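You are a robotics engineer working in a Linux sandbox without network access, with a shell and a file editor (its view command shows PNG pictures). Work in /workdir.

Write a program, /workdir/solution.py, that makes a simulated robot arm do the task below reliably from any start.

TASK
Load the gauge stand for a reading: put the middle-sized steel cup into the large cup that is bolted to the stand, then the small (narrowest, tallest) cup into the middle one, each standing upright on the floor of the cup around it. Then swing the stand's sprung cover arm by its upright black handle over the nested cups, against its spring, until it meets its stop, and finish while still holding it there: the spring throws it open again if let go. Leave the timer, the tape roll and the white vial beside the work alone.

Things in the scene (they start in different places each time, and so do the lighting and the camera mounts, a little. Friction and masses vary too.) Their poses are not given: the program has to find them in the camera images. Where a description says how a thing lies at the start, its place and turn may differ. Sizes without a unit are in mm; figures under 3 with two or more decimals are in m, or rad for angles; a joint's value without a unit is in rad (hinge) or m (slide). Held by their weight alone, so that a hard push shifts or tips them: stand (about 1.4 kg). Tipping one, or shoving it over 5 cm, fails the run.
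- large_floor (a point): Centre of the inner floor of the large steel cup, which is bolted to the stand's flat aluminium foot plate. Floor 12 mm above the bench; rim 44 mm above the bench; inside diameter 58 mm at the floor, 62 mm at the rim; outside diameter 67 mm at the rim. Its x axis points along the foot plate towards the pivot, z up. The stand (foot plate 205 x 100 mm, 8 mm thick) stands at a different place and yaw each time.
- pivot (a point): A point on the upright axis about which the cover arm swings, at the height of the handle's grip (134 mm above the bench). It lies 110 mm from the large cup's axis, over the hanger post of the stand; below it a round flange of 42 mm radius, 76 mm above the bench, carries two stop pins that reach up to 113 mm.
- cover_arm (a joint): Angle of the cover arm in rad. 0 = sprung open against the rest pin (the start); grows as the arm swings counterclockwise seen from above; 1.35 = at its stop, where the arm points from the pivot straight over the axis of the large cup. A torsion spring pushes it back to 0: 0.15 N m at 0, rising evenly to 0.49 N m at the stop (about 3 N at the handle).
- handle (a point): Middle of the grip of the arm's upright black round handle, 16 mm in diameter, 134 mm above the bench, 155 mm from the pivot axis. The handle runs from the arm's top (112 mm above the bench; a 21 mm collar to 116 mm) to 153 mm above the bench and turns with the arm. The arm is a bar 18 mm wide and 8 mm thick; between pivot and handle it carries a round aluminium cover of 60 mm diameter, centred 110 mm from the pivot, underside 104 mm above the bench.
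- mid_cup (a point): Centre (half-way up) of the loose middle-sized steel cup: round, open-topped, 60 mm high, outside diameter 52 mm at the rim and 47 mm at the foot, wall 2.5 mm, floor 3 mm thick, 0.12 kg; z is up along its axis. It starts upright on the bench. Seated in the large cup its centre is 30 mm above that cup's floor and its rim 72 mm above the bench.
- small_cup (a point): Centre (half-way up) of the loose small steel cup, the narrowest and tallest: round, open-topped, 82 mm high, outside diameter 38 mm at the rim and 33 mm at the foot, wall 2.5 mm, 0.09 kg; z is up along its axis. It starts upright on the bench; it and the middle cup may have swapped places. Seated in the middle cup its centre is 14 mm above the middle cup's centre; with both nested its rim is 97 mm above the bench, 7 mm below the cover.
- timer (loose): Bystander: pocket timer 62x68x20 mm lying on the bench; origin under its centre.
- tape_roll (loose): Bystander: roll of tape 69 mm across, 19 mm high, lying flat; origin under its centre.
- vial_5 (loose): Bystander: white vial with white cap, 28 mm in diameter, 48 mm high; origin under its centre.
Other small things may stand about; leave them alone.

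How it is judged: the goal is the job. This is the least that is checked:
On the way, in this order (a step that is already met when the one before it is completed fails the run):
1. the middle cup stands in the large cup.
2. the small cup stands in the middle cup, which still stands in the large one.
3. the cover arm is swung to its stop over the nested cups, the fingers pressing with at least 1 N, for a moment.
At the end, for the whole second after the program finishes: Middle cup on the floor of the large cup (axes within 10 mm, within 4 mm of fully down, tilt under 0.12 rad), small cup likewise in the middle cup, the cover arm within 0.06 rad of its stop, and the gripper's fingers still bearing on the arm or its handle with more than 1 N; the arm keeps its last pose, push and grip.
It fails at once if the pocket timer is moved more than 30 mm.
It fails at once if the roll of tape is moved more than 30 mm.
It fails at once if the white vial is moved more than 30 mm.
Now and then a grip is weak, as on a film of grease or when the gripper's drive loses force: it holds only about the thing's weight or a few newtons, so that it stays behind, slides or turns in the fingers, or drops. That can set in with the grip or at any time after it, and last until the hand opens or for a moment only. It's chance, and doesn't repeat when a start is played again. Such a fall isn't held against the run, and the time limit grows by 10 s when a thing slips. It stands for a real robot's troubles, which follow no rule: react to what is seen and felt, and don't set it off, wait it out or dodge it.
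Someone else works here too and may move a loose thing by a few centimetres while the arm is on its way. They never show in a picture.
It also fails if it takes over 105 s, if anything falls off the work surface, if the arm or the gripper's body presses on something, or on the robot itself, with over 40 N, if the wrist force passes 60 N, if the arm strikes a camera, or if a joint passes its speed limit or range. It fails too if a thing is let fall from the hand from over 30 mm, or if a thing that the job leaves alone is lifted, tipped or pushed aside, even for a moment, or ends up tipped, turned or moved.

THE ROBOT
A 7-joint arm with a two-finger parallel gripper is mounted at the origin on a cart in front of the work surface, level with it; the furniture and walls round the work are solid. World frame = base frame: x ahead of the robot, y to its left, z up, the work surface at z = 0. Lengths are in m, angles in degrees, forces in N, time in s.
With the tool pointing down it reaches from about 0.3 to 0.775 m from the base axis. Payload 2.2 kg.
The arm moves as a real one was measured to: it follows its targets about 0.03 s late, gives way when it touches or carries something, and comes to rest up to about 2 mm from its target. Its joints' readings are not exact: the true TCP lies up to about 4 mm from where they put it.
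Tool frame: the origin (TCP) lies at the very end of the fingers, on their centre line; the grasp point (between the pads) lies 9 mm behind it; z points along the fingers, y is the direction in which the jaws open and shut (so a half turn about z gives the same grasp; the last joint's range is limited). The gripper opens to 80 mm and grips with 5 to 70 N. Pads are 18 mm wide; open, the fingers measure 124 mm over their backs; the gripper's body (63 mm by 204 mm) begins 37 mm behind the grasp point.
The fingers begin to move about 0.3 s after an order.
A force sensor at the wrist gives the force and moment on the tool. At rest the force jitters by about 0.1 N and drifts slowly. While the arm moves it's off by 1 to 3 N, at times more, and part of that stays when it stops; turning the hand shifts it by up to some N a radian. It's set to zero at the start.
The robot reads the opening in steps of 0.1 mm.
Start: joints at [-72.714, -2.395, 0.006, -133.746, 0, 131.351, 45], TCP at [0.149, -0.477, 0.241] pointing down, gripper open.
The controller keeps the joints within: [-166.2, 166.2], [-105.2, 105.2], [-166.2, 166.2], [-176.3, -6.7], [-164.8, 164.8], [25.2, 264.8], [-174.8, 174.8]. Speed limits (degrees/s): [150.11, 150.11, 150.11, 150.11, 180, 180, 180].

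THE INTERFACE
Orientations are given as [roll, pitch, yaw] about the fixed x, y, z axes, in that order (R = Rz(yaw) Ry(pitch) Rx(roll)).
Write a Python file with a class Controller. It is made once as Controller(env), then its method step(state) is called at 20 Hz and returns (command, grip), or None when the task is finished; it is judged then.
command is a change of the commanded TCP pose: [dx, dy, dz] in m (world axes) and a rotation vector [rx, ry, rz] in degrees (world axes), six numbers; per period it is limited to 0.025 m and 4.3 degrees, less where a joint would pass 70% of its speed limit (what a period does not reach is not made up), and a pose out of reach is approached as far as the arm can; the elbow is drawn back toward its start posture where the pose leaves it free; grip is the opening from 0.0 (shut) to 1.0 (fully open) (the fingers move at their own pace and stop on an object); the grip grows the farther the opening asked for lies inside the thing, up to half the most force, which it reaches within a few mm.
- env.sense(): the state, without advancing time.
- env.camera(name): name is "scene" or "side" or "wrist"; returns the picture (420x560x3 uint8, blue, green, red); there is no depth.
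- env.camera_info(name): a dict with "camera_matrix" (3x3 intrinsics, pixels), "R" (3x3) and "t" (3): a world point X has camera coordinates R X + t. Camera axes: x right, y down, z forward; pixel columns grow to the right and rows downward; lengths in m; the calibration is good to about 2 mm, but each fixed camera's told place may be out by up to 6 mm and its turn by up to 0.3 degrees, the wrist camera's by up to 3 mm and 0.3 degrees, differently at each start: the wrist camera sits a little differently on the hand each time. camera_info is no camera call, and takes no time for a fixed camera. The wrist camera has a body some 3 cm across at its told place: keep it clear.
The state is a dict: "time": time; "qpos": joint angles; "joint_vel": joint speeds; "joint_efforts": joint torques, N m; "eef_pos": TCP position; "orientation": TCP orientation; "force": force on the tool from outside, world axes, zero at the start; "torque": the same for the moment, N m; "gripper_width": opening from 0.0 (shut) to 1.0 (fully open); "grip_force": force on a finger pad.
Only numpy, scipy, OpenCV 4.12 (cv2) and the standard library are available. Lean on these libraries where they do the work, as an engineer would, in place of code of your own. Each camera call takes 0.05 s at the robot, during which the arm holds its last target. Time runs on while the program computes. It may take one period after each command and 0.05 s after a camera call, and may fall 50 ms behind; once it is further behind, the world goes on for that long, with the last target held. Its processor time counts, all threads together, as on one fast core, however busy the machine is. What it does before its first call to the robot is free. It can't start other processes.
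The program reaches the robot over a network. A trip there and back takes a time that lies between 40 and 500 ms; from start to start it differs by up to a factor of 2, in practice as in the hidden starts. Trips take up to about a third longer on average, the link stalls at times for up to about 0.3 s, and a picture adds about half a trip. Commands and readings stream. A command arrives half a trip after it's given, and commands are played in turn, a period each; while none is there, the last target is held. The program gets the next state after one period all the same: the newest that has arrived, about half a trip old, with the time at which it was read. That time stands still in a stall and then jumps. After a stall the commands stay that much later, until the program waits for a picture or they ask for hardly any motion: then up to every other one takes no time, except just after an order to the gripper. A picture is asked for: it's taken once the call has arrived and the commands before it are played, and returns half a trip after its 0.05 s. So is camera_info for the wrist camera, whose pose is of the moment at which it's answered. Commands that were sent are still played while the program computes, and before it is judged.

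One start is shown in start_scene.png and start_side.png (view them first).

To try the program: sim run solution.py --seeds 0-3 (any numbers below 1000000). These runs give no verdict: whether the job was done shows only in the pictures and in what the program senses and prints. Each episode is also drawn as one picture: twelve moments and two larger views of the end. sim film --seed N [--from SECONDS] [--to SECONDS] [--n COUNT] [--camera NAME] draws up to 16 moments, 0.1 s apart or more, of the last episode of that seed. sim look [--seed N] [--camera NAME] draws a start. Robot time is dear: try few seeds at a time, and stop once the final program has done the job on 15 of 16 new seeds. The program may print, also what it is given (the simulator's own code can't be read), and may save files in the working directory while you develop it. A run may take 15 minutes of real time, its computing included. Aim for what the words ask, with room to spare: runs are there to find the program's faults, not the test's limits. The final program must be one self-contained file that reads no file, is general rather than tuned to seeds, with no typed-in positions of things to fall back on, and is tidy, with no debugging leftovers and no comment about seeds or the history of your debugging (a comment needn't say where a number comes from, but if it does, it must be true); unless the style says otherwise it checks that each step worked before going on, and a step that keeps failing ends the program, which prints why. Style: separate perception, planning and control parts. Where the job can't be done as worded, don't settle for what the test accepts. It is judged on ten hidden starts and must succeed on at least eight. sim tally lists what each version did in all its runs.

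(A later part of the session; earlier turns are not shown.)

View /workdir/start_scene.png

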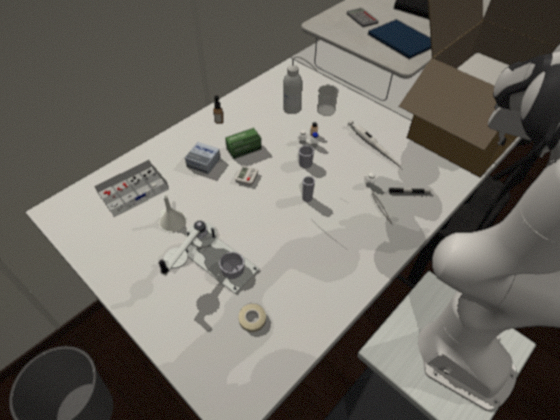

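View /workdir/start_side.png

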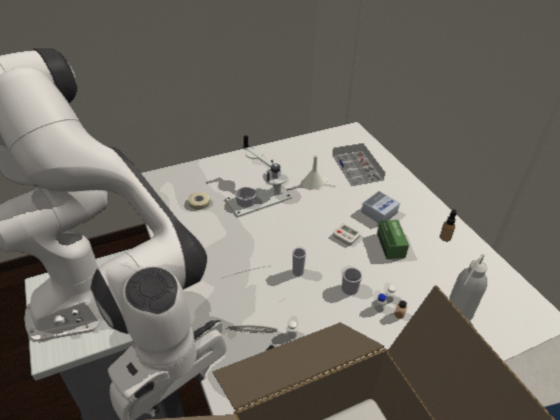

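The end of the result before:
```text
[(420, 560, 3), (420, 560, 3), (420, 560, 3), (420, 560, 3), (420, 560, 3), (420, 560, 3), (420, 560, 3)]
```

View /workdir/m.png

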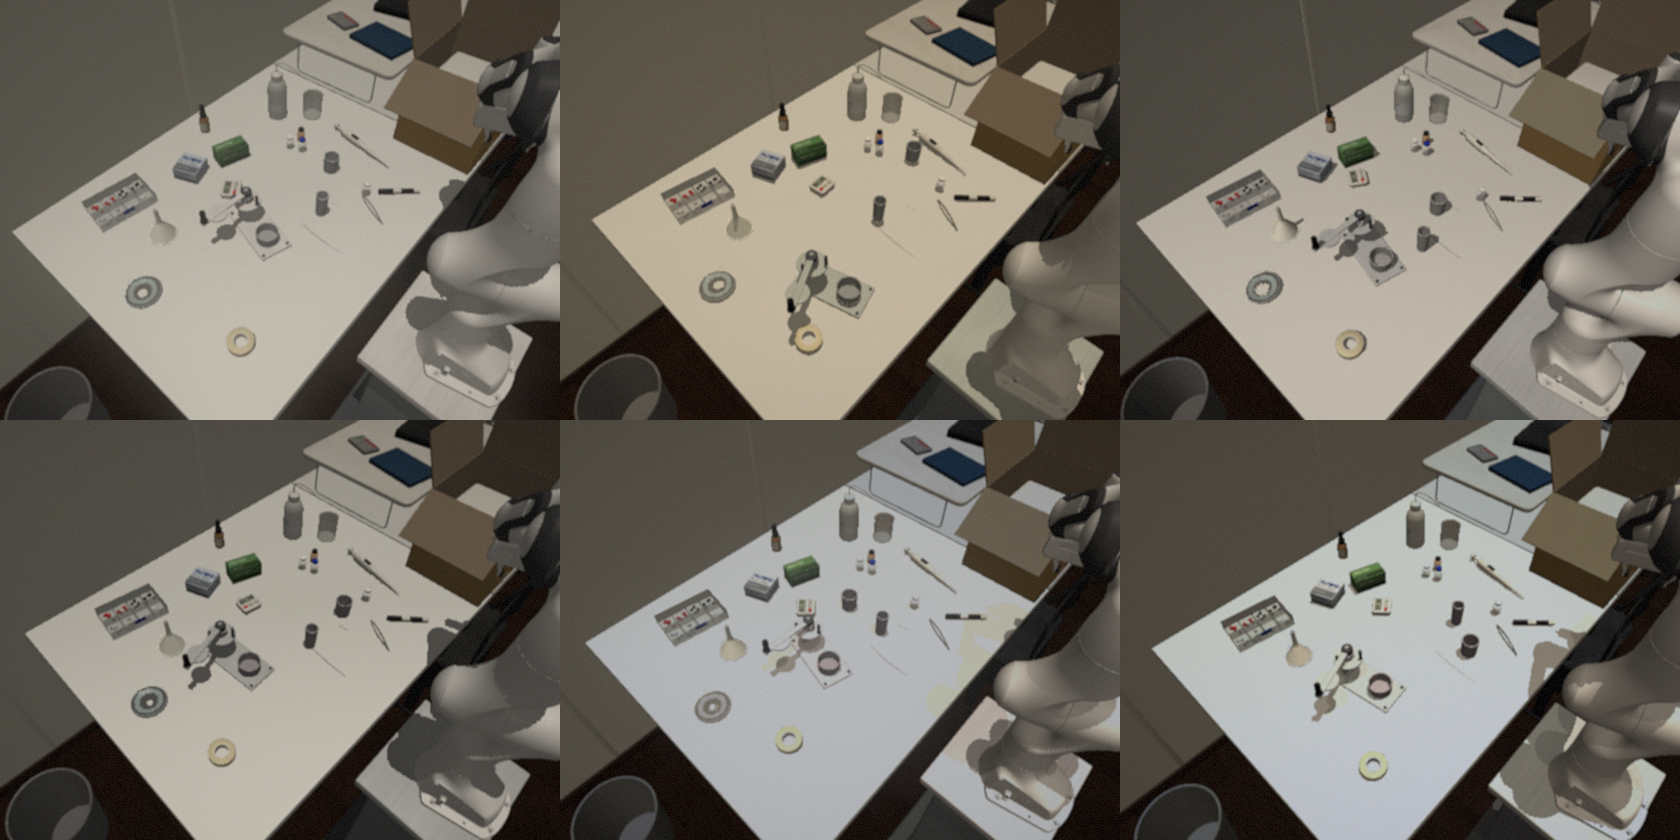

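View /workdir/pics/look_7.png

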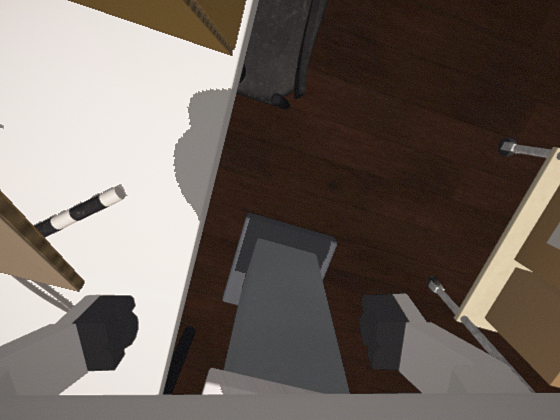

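```bash
cd /workdir; mkdir -p data; cat > probe0.py <<'E'
import numpy as np, cv2, pickle, time
from scipy.spatial.transform import Rotation as Rot
np.set_printoptions(precision=4,suppress=True,linewidth=150)
class Controller:
    def __init__(s,env):
        s.env=env; s.g=s.run(); s.rec=[]; s.log=[]
    def step(s,st):
        s.st=st; s.log.append((st,getattr(s,'p',None)))
        return next(s.g,None)
    def snap(s,names):
        for n in names:
            t0=s.env.sense()['time']
            im=s.env.camera(n); t1=s.env.sense()['time']; ci=s.env.camera_info(n); st=s.env.sense()
            s.rec.append((n,im,ci,st)); print(n,t0,t1,st['time'])
    def move(s,p,R,T):
        p0,R0=s.p.copy(),s.R; rv=(R*R0.inv()).as_rotvec(degrees=True); n=int(T*20); a0=0
        for i in range(1,n+1):
            u=i/n;a=u**3*(10-15*u+6*u*u)
            s.p=p0+(p-p0)*a
            yield np.r_[(p-p0)*(a-a0),rv*(a-a0)],1.0
            a0=a
        s.R=R
        for i in range(6): yield np.zeros(6),1.0
    def run(s):
        print(s.st)
        s.p=np.array(s.st['eef_pos']); s.R=Rot.from_euler('xyz',s.st['orientation'],degrees=True)
        s.snap(['scene','side','wrist'])
        for r in s.rec:
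            R,t=np.array(r[2]['R']),np.array(r[2]['t']); print(r[0],r[2]['camera_matrix'],-R.T@t)
        print('cam in tool',s.R.inv().apply(-R.T@t-s.p), s.R.inv().as_matrix()@R.T)
        D=Rot.from_euler('xyz',[180,0,0],degrees=True)
        yield from s.move(s.p+[0,0,.1],s.R,1)
        for p in [(.42,-.15,.34),(.45,.12,.34),(.45,.12,.22),(.45,-.12,.2)]:
            yield from s.move(np.array(p),D,2.5)
            s.snap(['wrist','scene','side']); yield np.zeros(6),1.
            print(s.st['eef_pos'],s.st['orientation'],s.st['qpos'],s.st['force'])
        pickle.dump((s.rec,s.log),open(f'/workdir/data/p0_{int(time.time()*1000)}.pkl','wb'))
E
sim run probe0.py --seeds 0; ls data
```

```text
seed 0: ran (17.99 s)
  peaks (forces smoothed over 0.04 s; joint_speed as a share of its limit): {'wrist_N': 1.31, 'joint_speed': 0.2}
  printed:
    {'time': 0.0, 'qpos': array([ -72.7146,   -2.4331,    0.0073, -133.8285,   -0.0004,  131.3372,   45.0011]), 'joint_vel': array([-0.0754, -0.0854, -0.0976, -0.0407,  0.0364,  0.0828, -0.0174]), 'joint_efforts': array([ -0.0089, -26.9907,  -0.0358,  21.3195,   0.4775,   2.4548,  -0.0715]), 'eef_pos': array([ 0.1484, -0.4768,  0.2409]), 'orientation': array([179.9994,   0.0581, -72.7082]), 'force': array([0., 0., 0.]), 'torque': array([-0.0039, -0.0025, -0.0059]), 'grip_force': 0.0, 'gripper_width': 0.9998012422360248}
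    scene 0.0 0.1583 0.1583
    side 0.1583 0.3917 0.3917
    wrist 0.3917 0.5833 0.7167
    scene [[428.8936   0.     271.4466]
     [  0.     428.8936 210.7487]
     [  0.       0.       1.    ]] [0.0324 0.5745 1.0224]
    side [[479.1251   0.     279.8953]
     [  0.     479.1251 210.7684]
     [  0.       0.       1.    ]] [ 0.1225 -0.9168  1.0182]
    wrist [[300.4254   0.     283.327 ]
     [  0.     300.4254 209.6201]
     [  0.       0.       1.    ]] [ 0.1548 -0.5431  0.3323]
    cam in tool [ 0.065   0.0136 -0.0915] [[ 0.0002 -0.9519 -0.3065]
     [ 1.      0.      0.0007]
     [-0.0007 -0.3065  0.9519]]
    wrist 4.8167 5.05 5.175
    scene 5.175 5.3917 5.3917
    side 5.3917 5.6 5.6
    [ 0.419  -0.15    0.3399] [-179.8584   -0.0399    0.1064] [ -32.759   -19.0745   12.0519 -135.4298    4.5427  116.6592   21.4999] [-4.9637 -2.2908 -0.1089]
    wrist 8.4417 8.675 8.775
    scene 8.775 9.0 9.0
    side 9.0 9.2167 9.2167
    [0.449  0.1193 0.3399] [-179.8745   -0.005     0.1049] [  -1.7309  -15.8025   15.4858 -132.1153    4.8087  116.8113   55.9206] [-4.8147 -2.3564  0.1687]
    wrist 12.0583 12.3333 12.4417
    scene 12.4417 12.6583 12.6583
    side 12.6583 12.8667 12.8667
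    [0.4496 0.1194 0.2208] [-179.8636    0.0374    0.1029] [   8.9294   -6.0168    5.908  -141.4487    1.083   135.4569   58.9302] [-4.7405 -2.2813  0.0489]
    wrist 15.7083 15.9417 16.05
    scene 16.05 16.25 16.25
    side 16.25 16.5333 16.5333
    [ 0.4488 -0.1203  0.2004] [179.8882   0.0385  -0.0053] [  -7.1915   -3.8358   -7.8118 -142.521    -0.9683  138.7083   30.7468] [-4.8303 -2.0886  0.0141]
seed 0 drawn, picture: /workdir/pics/film_1_0.png
1 run
p0_1799223856012.pkl
```

```bash
cd /workdir; python3 -c "
import cv2,numpy as np,pickle,glob
rec,log=pickle.load(open(glob.glob('data/p0*')[0],'rb'))
w=[cv2.resize(r[1],None,fx=1.6,fy=1.6,interpolation=cv2.INTER_CUBIC) for r in rec if r[0]=='wrist'][1:]
cv2.imwrite('m.png',np.vstack([np.hstack(w[:2]),np.hstack(w[2:])]))
from scipy.spatial.transform import Rotation as Rot
np.set_printoptions(precision=4,suppress=True,linewidth=150)
for n,im,ci,st in rec:
  if n=='wrist':
    R=Rot.from_euler('xyz',st['orientation'],degrees=True); C=-ci['R'].T@ci['t']
    print(R.inv().apply(C-st['eef_pos']),Rot.from_matrix(R.inv().as_matrix()@ci['R'].T).as_rotvec(degrees=True))
for st,p in log[::3]: print(round(st['time'],2),st['eef_pos'],p,st['force'])
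" | head -70
```

View /workdir/m.png

```text
[ 0.065   0.0136 -0.0915] [-14.0381 -13.9731  89.2   ]
[ 0.065   0.0136 -0.0915] [-14.0385 -13.9733  89.1994]
[ 0.065   0.0136 -0.0915] [-14.0378 -13.9726  89.1985]
[ 0.065   0.0136 -0.0915] [-14.0379 -13.9738  89.1998]
[ 0.065   0.0136 -0.0915] [-14.0384 -13.9742  89.2001]
0.0 [ 0.1484 -0.4768  0.2409] None [0. 0. 0.]
0.86 [ 0.1484 -0.4768  0.2409] [ 0.1484 -0.4768  0.2436] [-0.0274 -0.1995  0.0919]
1.01 [ 0.1486 -0.4774  0.2419] [ 0.1484 -0.4768  0.2572] [ 0.2763  0.1331 -1.0675]
1.16 [ 0.1489 -0.4781  0.2535] [ 0.1484 -0.4768  0.2816] [ 0.1682 -0.0224 -1.5236]
1.32 [ 0.1487 -0.4778  0.2816] [ 0.1484 -0.4768  0.3092] [-0.8695 -0.0454 -0.4287]
1.47 [ 0.1487 -0.4775  0.3081] [ 0.1484 -0.4768  0.3305] [ 0.0447  0.0285 -0.4   ]
1.62 [ 0.1487 -0.4775  0.331 ] [ 0.1484 -0.4768  0.34  ] [-0.1638  0.3861  1.0653]
1.77 [ 0.1486 -0.4773  0.3407] [ 0.1484 -0.4768  0.3409] [-0.0272  0.464   0.1195]
1.92 [ 0.1486 -0.4773  0.3409] [ 0.1484 -0.4768  0.3409] [ 0.1357  0.0687 -0.2574]
2.07 [ 0.1486 -0.4773  0.3409] [ 0.1485 -0.4768  0.3409] [ 0.1772  0.0501 -0.45  ]
2.22 [ 0.1486 -0.4773  0.3409] [ 0.1497 -0.4754  0.3409] [ 0.0254  0.1794 -0.4723]
2.37 [ 0.1494 -0.4769  0.3407] [ 0.1544 -0.4696  0.3409] [-0.7167 -0.0992 -0.5366]
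2.52 [ 0.1543 -0.4723  0.34  ] [ 0.1642 -0.4579  0.3408] [-0.9694 -0.8041 -0.4712]
2.67 [ 0.1641 -0.4604  0.3406] [ 0.1795 -0.4395  0.3408] [-1.0361 -0.3736 -0.273 ]
2.82 [ 0.1797 -0.4419  0.3407] [ 0.2002 -0.4146  0.3407] [-1.1436 -0.1914 -0.1575]
2.95 [ 0.1982 -0.42    0.3407] [ 0.2254 -0.3842  0.3406] [-1.2212 -0.3777  0.3996]
3.12 [ 0.2264 -0.3862  0.3407] [ 0.254  -0.3498  0.3405] [-1.7695 -0.2862 -0.4813]
3.27 [ 0.255  -0.3514  0.3405] [ 0.2842 -0.3134  0.3404] [-2.3815 -0.6452  0.734 ]
3.42 [ 0.2853 -0.3144  0.3404] [ 0.3145 -0.277   0.3403] [-4.4695 -0.948   0.6308]
3.56 [ 0.3139 -0.2795  0.3402] [ 0.343  -0.2427  0.3403] [-2.8781 -2.2225 -0.6547]
3.72 [ 0.3432 -0.2424  0.3396] [ 0.3683 -0.2123  0.3402] [-4.2891 -1.4578 -0.4393]
3.87 [ 0.3671 -0.2111  0.3403] [ 0.389  -0.1874  0.3401] [-3.6489 -0.789  -0.3256]
4.01 [ 0.3869 -0.1878  0.3399] [ 0.4043 -0.1689  0.3401] [-4.3366 -0.7826 -0.2678]
4.17 [ 0.4035 -0.1683  0.3396] [ 0.414  -0.1572  0.34  ] [-4.6433 -2.6478 -0.1808]
4.3 [ 0.4125 -0.1572  0.3398] [ 0.4188 -0.1515  0.34  ] [-4.37   -2.0089  0.1141]
4.47 [ 0.4182 -0.1506  0.3396] [ 0.42 -0.15  0.34] [-4.584  -1.6852 -0.3952]
4.62 [ 0.4191 -0.1498  0.3397] [ 0.42 -0.15  0.34] [-5.0274 -2.4624 -0.0611]
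4.77 [ 0.4189 -0.1501  0.3399] [ 0.42 -0.15  0.34] [-5.1646 -2.4666 -0.1032]
5.7 [ 0.419  -0.15    0.3399] [ 0.42 -0.15  0.34] [-5.1565 -2.1912 -0.0351]
5.85 [ 0.419  -0.15    0.3399] [ 0.4201 -0.1488  0.34  ] [-5.0191 -2.3393 -0.0793]
6.0 [ 0.4193 -0.1491  0.34  ] [ 0.4207 -0.1441  0.34  ] [-4.6853 -2.3421  0.1561]
6.15 [ 0.4207 -0.1448  0.3401] [ 0.4217 -0.1344  0.34  ] [-5.0398 -2.5926  0.2844]
6.29 [ 0.4226 -0.1363  0.3394] [ 0.4234 -0.1191  0.34  ] [-5.3039 -3.2626  0.1854]
6.44 [ 0.4239 -0.1222  0.3398] [ 0.4257 -0.0986  0.34  ] [-5.3596 -2.8426 -0.4457]
6.59 [ 0.4263 -0.1016  0.3397] [ 0.4285 -0.0735  0.34  ] [-5.2886 -3.0279 -0.5837]
6.75 [ 0.4294 -0.0752  0.3396] [ 0.4317 -0.0451  0.34  ] [-4.9012 -3.0055  0.1684]
6.88 [ 0.4321 -0.0498  0.3397] [ 0.435 -0.015  0.34 ] [-4.3193 -2.6844  1.0712]
7.04 [ 0.4348 -0.0179  0.3391] [0.4383 0.0151 0.34  ] [-5.0199 -2.8821  0.361 ]
7.19 [0.4369 0.0123 0.3399] [0.4415 0.0435 0.34  ] [-5.11   -2.0529  0.8192]
7.35 [0.4401 0.0425 0.3398] [0.4443 0.0686 0.34  ] [-4.2388 -2.2803  0.5937]
7.5 [0.443  0.0675 0.3397] [0.4466 0.0891 0.34  ] [-4.9305 -1.9867  0.2264]
7.65 [0.4451 0.0886 0.3399] [0.4483 0.1044 0.34  ] [-5.3478 -2.4075 -0.1309]
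7.8 [0.447  0.1039 0.3398] [0.4493 0.1141 0.34  ] [-4.6786 -1.7298  0.0436]
7.94 [0.4481 0.1136 0.3397] [0.4499 0.1188 0.34  ] [-5.0484 -1.7454  0.2098]
8.09 [0.4487 0.1183 0.3398] [0.45 0.12 0.34] [-4.8427 -1.8158  0.1949]
8.25 [0.449  0.1193 0.3399] [0.45 0.12 0.34] [-4.841  -2.3838  0.1745]
8.39 [0.449  0.1192 0.3399] [0.45 0.12 0.34] [-5.0338 -2.5513  0.1885]
9.32 [0.449  0.1193 0.3399] [0.45 0.12 0.34] [-4.9759 -2.4002  0.0078]
9.45 [0.449  0.1191 0.34  ] [0.45   0.12   0.3395] [-5.0111 -2.4151  0.0374]
9.61 [0.449  0.1193 0.3398] [0.45   0.12   0.3374] [-4.8844 -2.5059  0.1624]
9.77 [0.4494 0.1193 0.339 ] [0.45  0.12  0.333] [-5.1849 -2.4093  0.4575]
9.92 [0.4494 0.1194 0.3354] [0.45   0.12   0.3263] [-4.9923 -2.1595  0.337 ]
10.06 [0.4494 0.1194 0.3297] [0.45   0.12   0.3171] [-4.6826 -1.5651  0.3649]
10.22 [0.4494 0.1193 0.3209] [0.45  0.12  0.306] [-5.4417 -2.186   0.204 ]
10.37 [0.4494 0.1194 0.3101] [0.45   0.12   0.2934] [-4.9981 -2.7427  0.0183]
10.52 [0.4493 0.1193 0.2978] [0.45 0.12 0.28] [-4.9541 -2.4932  0.2753]
10.67 [0.4493 0.1193 0.2845] [0.45   0.12   0.2666] [-4.3376 -2.6821  0.9327]
10.82 [0.4493 0.1193 0.271 ] [0.45  0.12  0.254] [-5.1837 -3.013   0.1068]
10.97 [0.4494 0.1193 0.258 ] [0.45   0.12   0.2429] [-4.6355 -2.0941 -0.1069]
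11.11 [0.4494 0.1193 0.247 ] [0.45   0.12   0.2337] [-5.0615 -2.8156 -0.3247]
11.27 [0.4495 0.1193 0.2366] [0.45  0.12  0.227] [-5.3049 -2.2945  0.2936]
11.42 [0.4495 0.1193 0.2291] [0.45   0.12   0.2226] [-4.9344 -2.8474 -0.575 ]
11.56 [0.4496 0.1193 0.2243] [0.45   0.12   0.2205] [-5.0578 -2.3009  0.1286]
11.72 [0.4496 0.1193 0.2215] [0.45 0.12 0.22] [-4.8493 -2.3982  0.0587]
11.86 [0.4496 0.1193 0.2207] [0.45 0.12 0.22] [-4.7621 -2.1444  0.1878]
```

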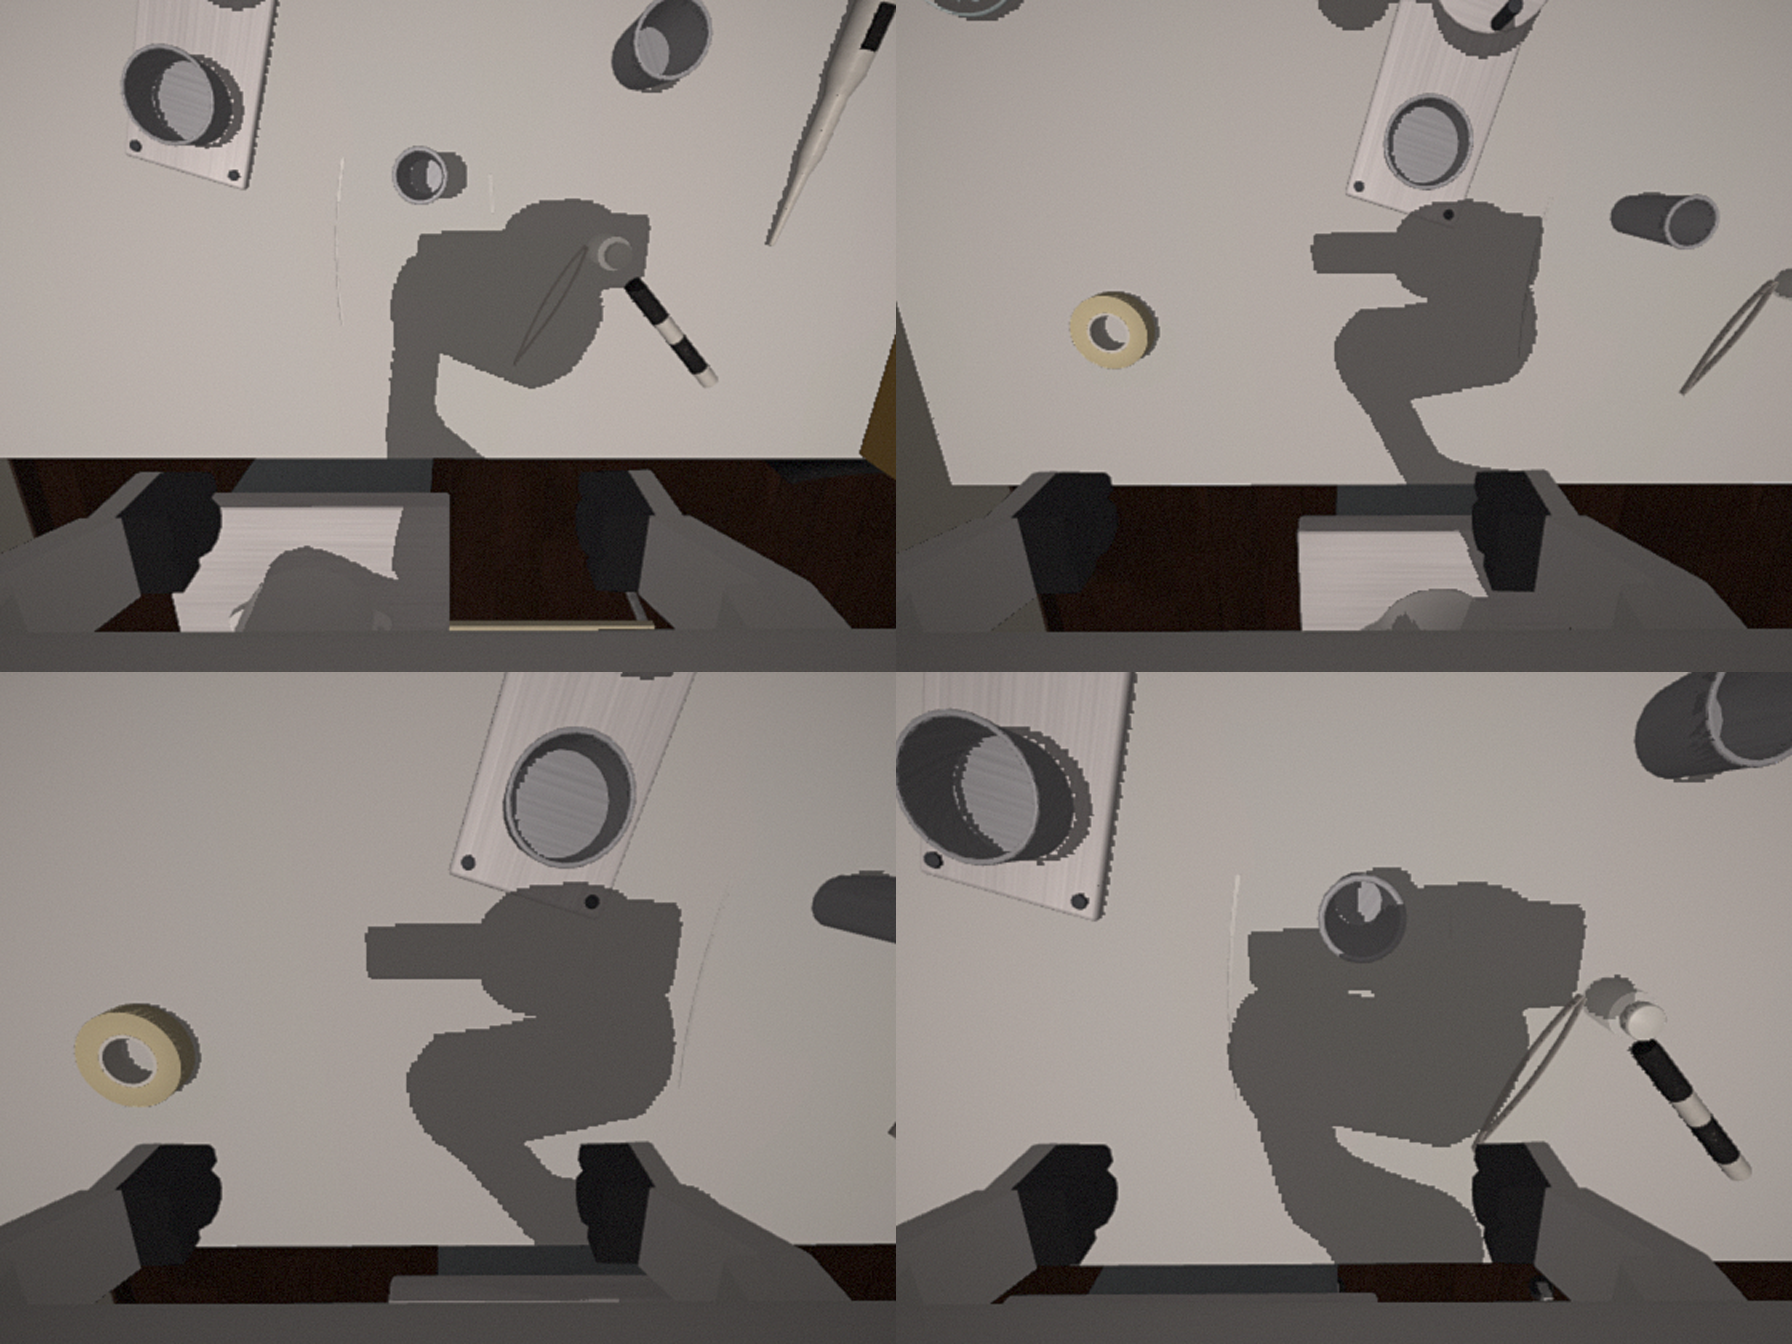

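```bash
cd /workdir; python3 - <<'E'
s=open('probe0.py').read()
s=s.replace("print(s.st)\n","pass\n").replace("; print(n,t0,t1,st['time'])","")
s=s.replace("; print(r[0],r[2]['camera_matrix'],-R.T@t)","")
s=s.replace("[(.42,-.15,.34),(.45,.12,.34),(.45,.12,.22),(.45,-.12,.2)]","[(.54,-.02,.42),(.56,.17,.27),(.52,-.16,.24)]")
s=s.replace("s.snap(['wrist','scene','side']);","s.snap(['wrist']);").replace("D,2.5)","D,2.5 if p[2]>.4 else 1.5)")
s=s.replace("            print(s.st['eef_pos'],s.st['orientation'],s.st['qpos'],s.st['force'])\n","").replace('p0_','p1_')
open('probe1.py','w').write(s)
E
sim run probe1.py --seeds 1-6; python3 -c "
import cv2,numpy as np,pickle,glob
rows=[]
for f in sorted(glob.glob('data/p1*')):
  rec,log=pickle.load(open(f,'rb'))
  rows.append(np.hstack([r[1] for r in rec if r[0]=='wrist'][1:]))
cv2.imwrite('m.png',np.vstack(rows[:3]));cv2.imwrite('m2.png',np.vstack(rows[3:]))
"
```

View /workdir/m.png

View /workdir/m2.png

```text
seed 1: ran (10.94 s)
  peaks (forces smoothed over 0.04 s; joint_speed as a share of its limit): {'wrist_N': 1.7, 'joint_speed': 0.25}
  printed:
    cam in tool [ 0.065   0.0136 -0.0915] [[ 0.0002 -0.9519 -0.3065]
     [ 1.     -0.      0.0007]
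     [-0.0007 -0.3065  0.9519]]
seed 2: ran (11.69 s)
  peaks (forces smoothed over 0.04 s; joint_speed as a share of its limit): {'wrist_N': 1.94, 'joint_speed': 0.25}
  printed:
    cam in tool [ 0.065   0.0136 -0.0915] [[ 0.0002 -0.9519 -0.3065]
     [ 1.     -0.      0.0007]
     [-0.0007 -0.3065  0.9519]]
seed 3: ran (11.63 s)
  peaks (forces smoothed over 0.04 s; joint_speed as a share of its limit): {'wrist_N': 1.59, 'joint_speed': 0.26}; upsets: ['cup_mid was moved 25 mm at 9.0 s']
  printed:
    cam in tool [ 0.065   0.0136 -0.0915] [[ 0.0002 -0.9519 -0.3065]
     [ 1.      0.      0.0007]
     [-0.0007 -0.3065  0.9519]]
seed 4: ran (12.18 s)
  peaks (forces smoothed over 0.04 s; joint_speed as a share of its limit): {'wrist_N': 9.34, 'joint_speed': 0.28}
  printed:
    cam in tool [ 0.065   0.0136 -0.0915] [[ 0.0002 -0.9519 -0.3065]
     [ 1.     -0.      0.0007]
     [-0.0007 -0.3065  0.9519]]
seed 5: ran (11.98 s)
  peaks (forces smoothed over 0.04 s; joint_speed as a share of its limit): {'wrist_N': 1.95, 'joint_speed': 0.26}
  printed:
    cam in tool [ 0.0651  0.0136 -0.0915] [[ 0.0002 -0.9519 -0.3064]
     [ 1.     -0.      0.0007]
     [-0.0007 -0.3064  0.9519]]
seed 6: ran (11.59 s)
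  peaks (forces smoothed over 0.04 s; joint_speed as a share of its limit): {'wrist_N': 1.71, 'joint_speed': 0.25}
  printed:
    cam in tool [ 0.065   0.0136 -0.0915] [[ 0.0002 -0.9519 -0.3065]
     [ 1.      0.      0.0007]
     [-0.0007 -0.3065  0.9519]]
seed 1 drawn, picture: /workdir/pics/film_7_1.png
seed 2 drawn, picture: /workdir/pics/film_7_2.png
seed 3 drawn, picture: /workdir/pics/film_7_3.png
seed 4 drawn, picture: /workdir/pics/film_7_4.png
seed 5 drawn, picture: /workdir/pics/film_7_5.png
seed 6 drawn, picture: /workdir/pics/film_7_6.png
6 run
```

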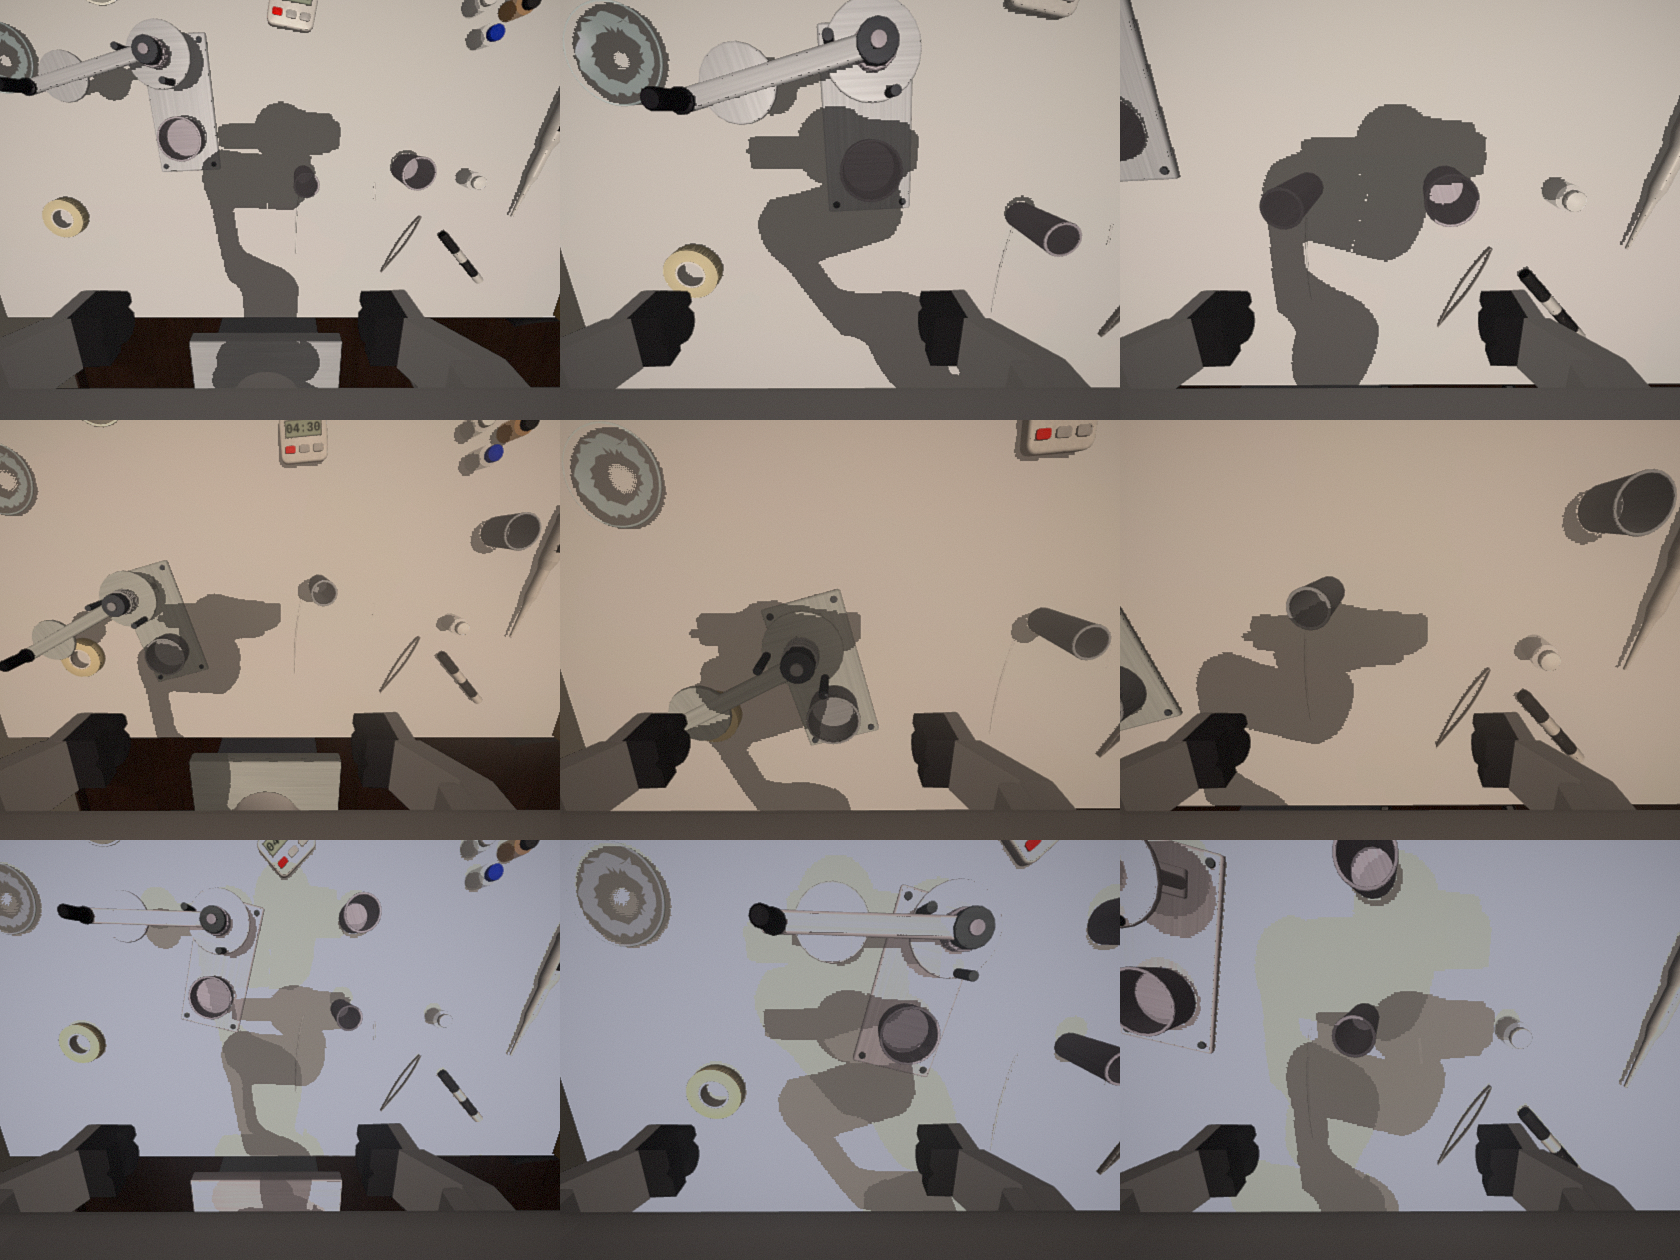

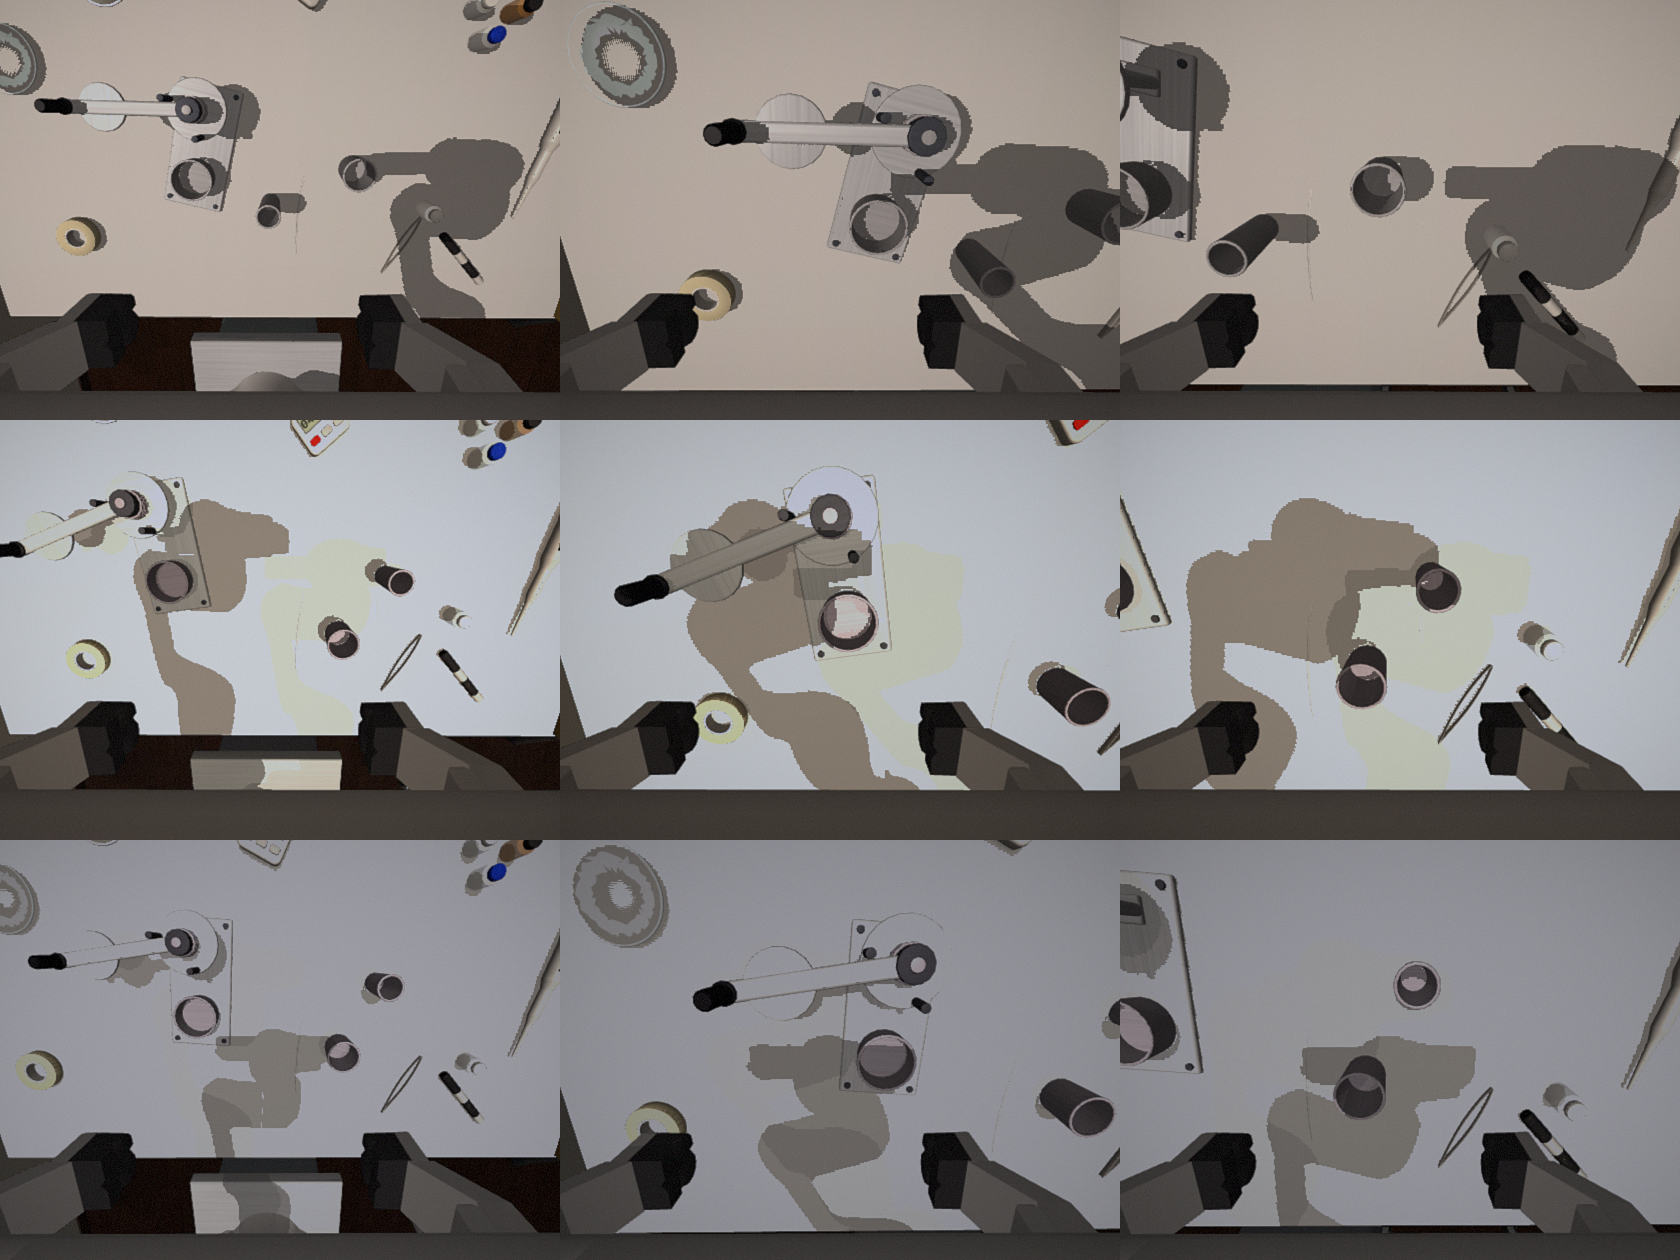

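```bash
cd /workdir; python3 -c "
import cv2,numpy as np,pickle,glob
np.set_printoptions(precision=3,suppress=True,linewidth=150)
for f in sorted(glob.glob('data/p1*')):
  rec,log=pickle.load(open(f,'rb'))
  F=np.array([s['force'] for s,p in log]); d=np.linalg.norm(np.diff(F,axis=0),axis=1); i=d.argmax()
  print(f,log[-1][0]['time'],log[0][0]['eef_pos'],d.max(),log[i][0]['time'],log[i][0]['eef_pos'],F[i-1:i+3].ravel())
  for r in rec[:2]: print(r[2]['camera_matrix'].ravel(), -r[2]['R'].T@r[2]['t'])
  print(rec[2][2]['camera_matrix'].ravel())
"; sim film --seed 4 --from 0.5 --to 4.5 --n 12 --camera side
```

View /workdir/pics/film_7_4.png

```text
data/p1_1799223990781.pkl 10.175 [ 0.148 -0.477  0.241] 2.68215075302496 3.8167 [ 0.387 -0.196  0.389] [-0.31   0.304  1.126  1.133  0.664  0.356 -1.151  1.141 -0.967  0.31   1.175  1.005]
[428.894   0.    271.447   0.    428.894 210.749   0.      0.      1.   ] [0.037 0.586 1.035]
[479.125   0.    279.895   0.    479.125 210.768   0.      0.      1.   ] [ 0.122 -0.919  1.033]
[300.425   0.    283.327   0.    300.425 209.62    0.      0.      1.   ]
data/p1_1799223991152.pkl 9.5333 [ 0.148 -0.477  0.241] 3.56626743985556 3.4833 [ 0.368 -0.219  0.385] [ 1.777  1.019  0.608  1.584  1.718 -0.752 -1.94   1.971 -0.27   0.546  1.743 -1.52 ]
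[428.894   0.    271.447   0.    428.894 210.749   0.      0.      1.   ] [0.049 0.593 1.025]
[479.125   0.    279.895   0.    479.125 210.768   0.      0.      1.   ] [ 0.14  -0.912  1.041]
[300.425   0.    283.327   0.    300.425 209.62    0.      0.      1.   ]
data/p1_1799223991822.pkl 10.7083 [ 0.148 -0.477  0.241] 7.948386959024564 4.2333 [ 0.421 -0.158  0.395] [ 5.622  3.568  0.283  3.292  0.944 -0.564 -1.439 -5.145 -2.492 -4.7   -9.579 -2.334]
[428.894   0.    271.447   0.    428.894 210.749   0.      0.      1.   ] [0.044 0.597 1.047]
[479.125   0.    279.895   0.    479.125 210.768   0.      0.      1.   ] [ 0.129 -0.911  1.042]
[300.425   0.    283.327   0.    300.425 209.62    0.      0.      1.   ]
data/p1_1799223995039.pkl 10.225 [ 0.148 -0.477  0.241] 2.8375107946672093 3.4917 [ 0.285 -0.32   0.368] [-0.864  0.24   0.878 -1.172  0.023  0.147  1.58   0.712  0.19  -0.095 -0.268  0.349]
[428.894   0.    271.447   0.    428.894 210.749   0.      0.      1.   ] [0.028 0.574 1.031]
[479.125   0.    279.895   0.    479.125 210.768   0.      0.      1.   ] [ 0.145 -0.917  1.036]
[300.425   0.    283.327   0.    300.425 209.62    0.      0.      1.   ]
data/p1_1799224017888.pkl 10.525 [ 0.148 -0.477  0.241] 3.580995977025519 3.9 [ 0.325 -0.271  0.376] [-0.033 -2.408 -1.446 -0.36   0.252 -1.621 -2.733 -1.776  0.134 -1.785 -2.374 -0.14 ]
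[428.894   0.    271.447   0.    428.894 210.749   0.      0.      1.   ] [0.039 0.602 1.024]
[479.125   0.    279.895   0.    479.125 210.768   0.      0.      1.   ] [ 0.151 -0.922  1.027]
[300.425   0.    283.327   0.    300.425 209.62    0.      0.      1.   ]
data/p1_1799224020428.pkl 10.1417 [ 0.148 -0.477  0.241] 3.235367063082482 3.4667 [ 0.283 -0.322  0.368] [-2.444  0.625  1.324 -1.684 -0.283  0.869 -0.723 -1.485 -1.977 -2.037 -2.012 -0.667]
[428.894   0.    271.447   0.    428.894 210.749   0.      0.      1.   ] [0.05  0.602 1.048]
[479.125   0.    279.895   0.    479.125 210.768   0.      0.      1.   ] [ 0.125 -0.922  1.042]
[300.425   0.    283.327   0.    300.425 209.62    0.      0.      1.   ]
picture: /workdir/pics/part_0_4.png
```

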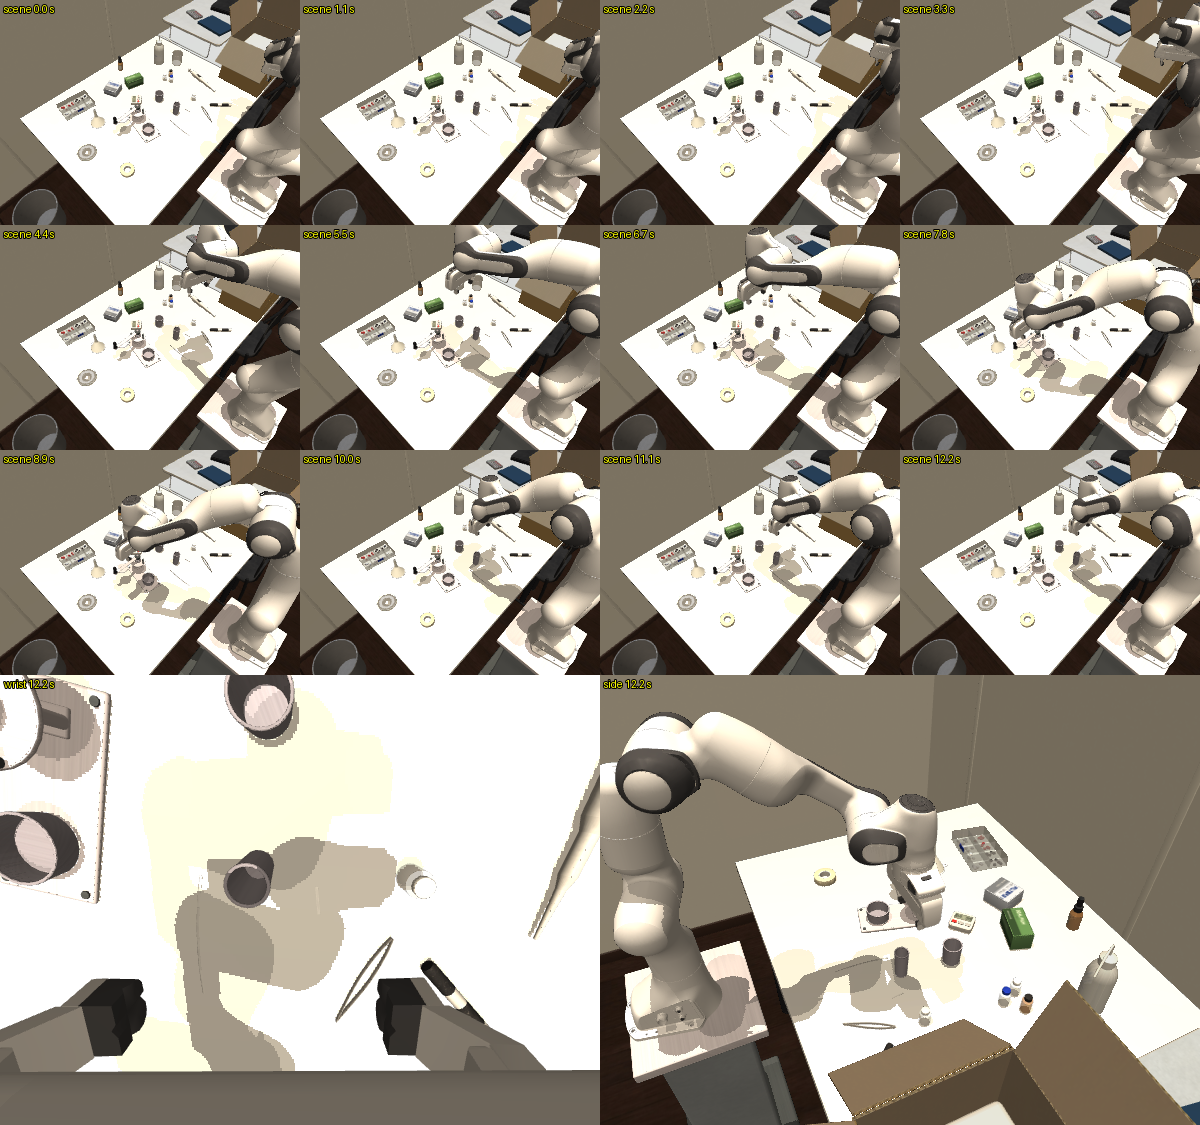

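```bash
cd /workdir; python3 -c "
import cv2,numpy as np,pickle,glob
fs=sorted(glob.glob('data/p1*'))
def ld(i): return [r for r in pickle.load(open(fs[i],'rb'))[0] if r[0]=='wrist'][1:]
z=lambda im:cv2.resize(cv2.convertScaleAbs(im,alpha=1.4),None,fx=3,fy=3,interpolation=cv2.INTER_CUBIC)
a=z(ld(0)[1][1][0:220,70:380]); b=z(ld(3)[1][1][60:280,120:430]); c=z(ld(0)[2][1][100:320,100:410]); d=z(ld(1)[0][1][100:320,0:310])
cv2.imwrite('m.png',np.vstack([np.hstack([a,b]),np.hstack([c,d])]))
"
```

View /workdir/m.png

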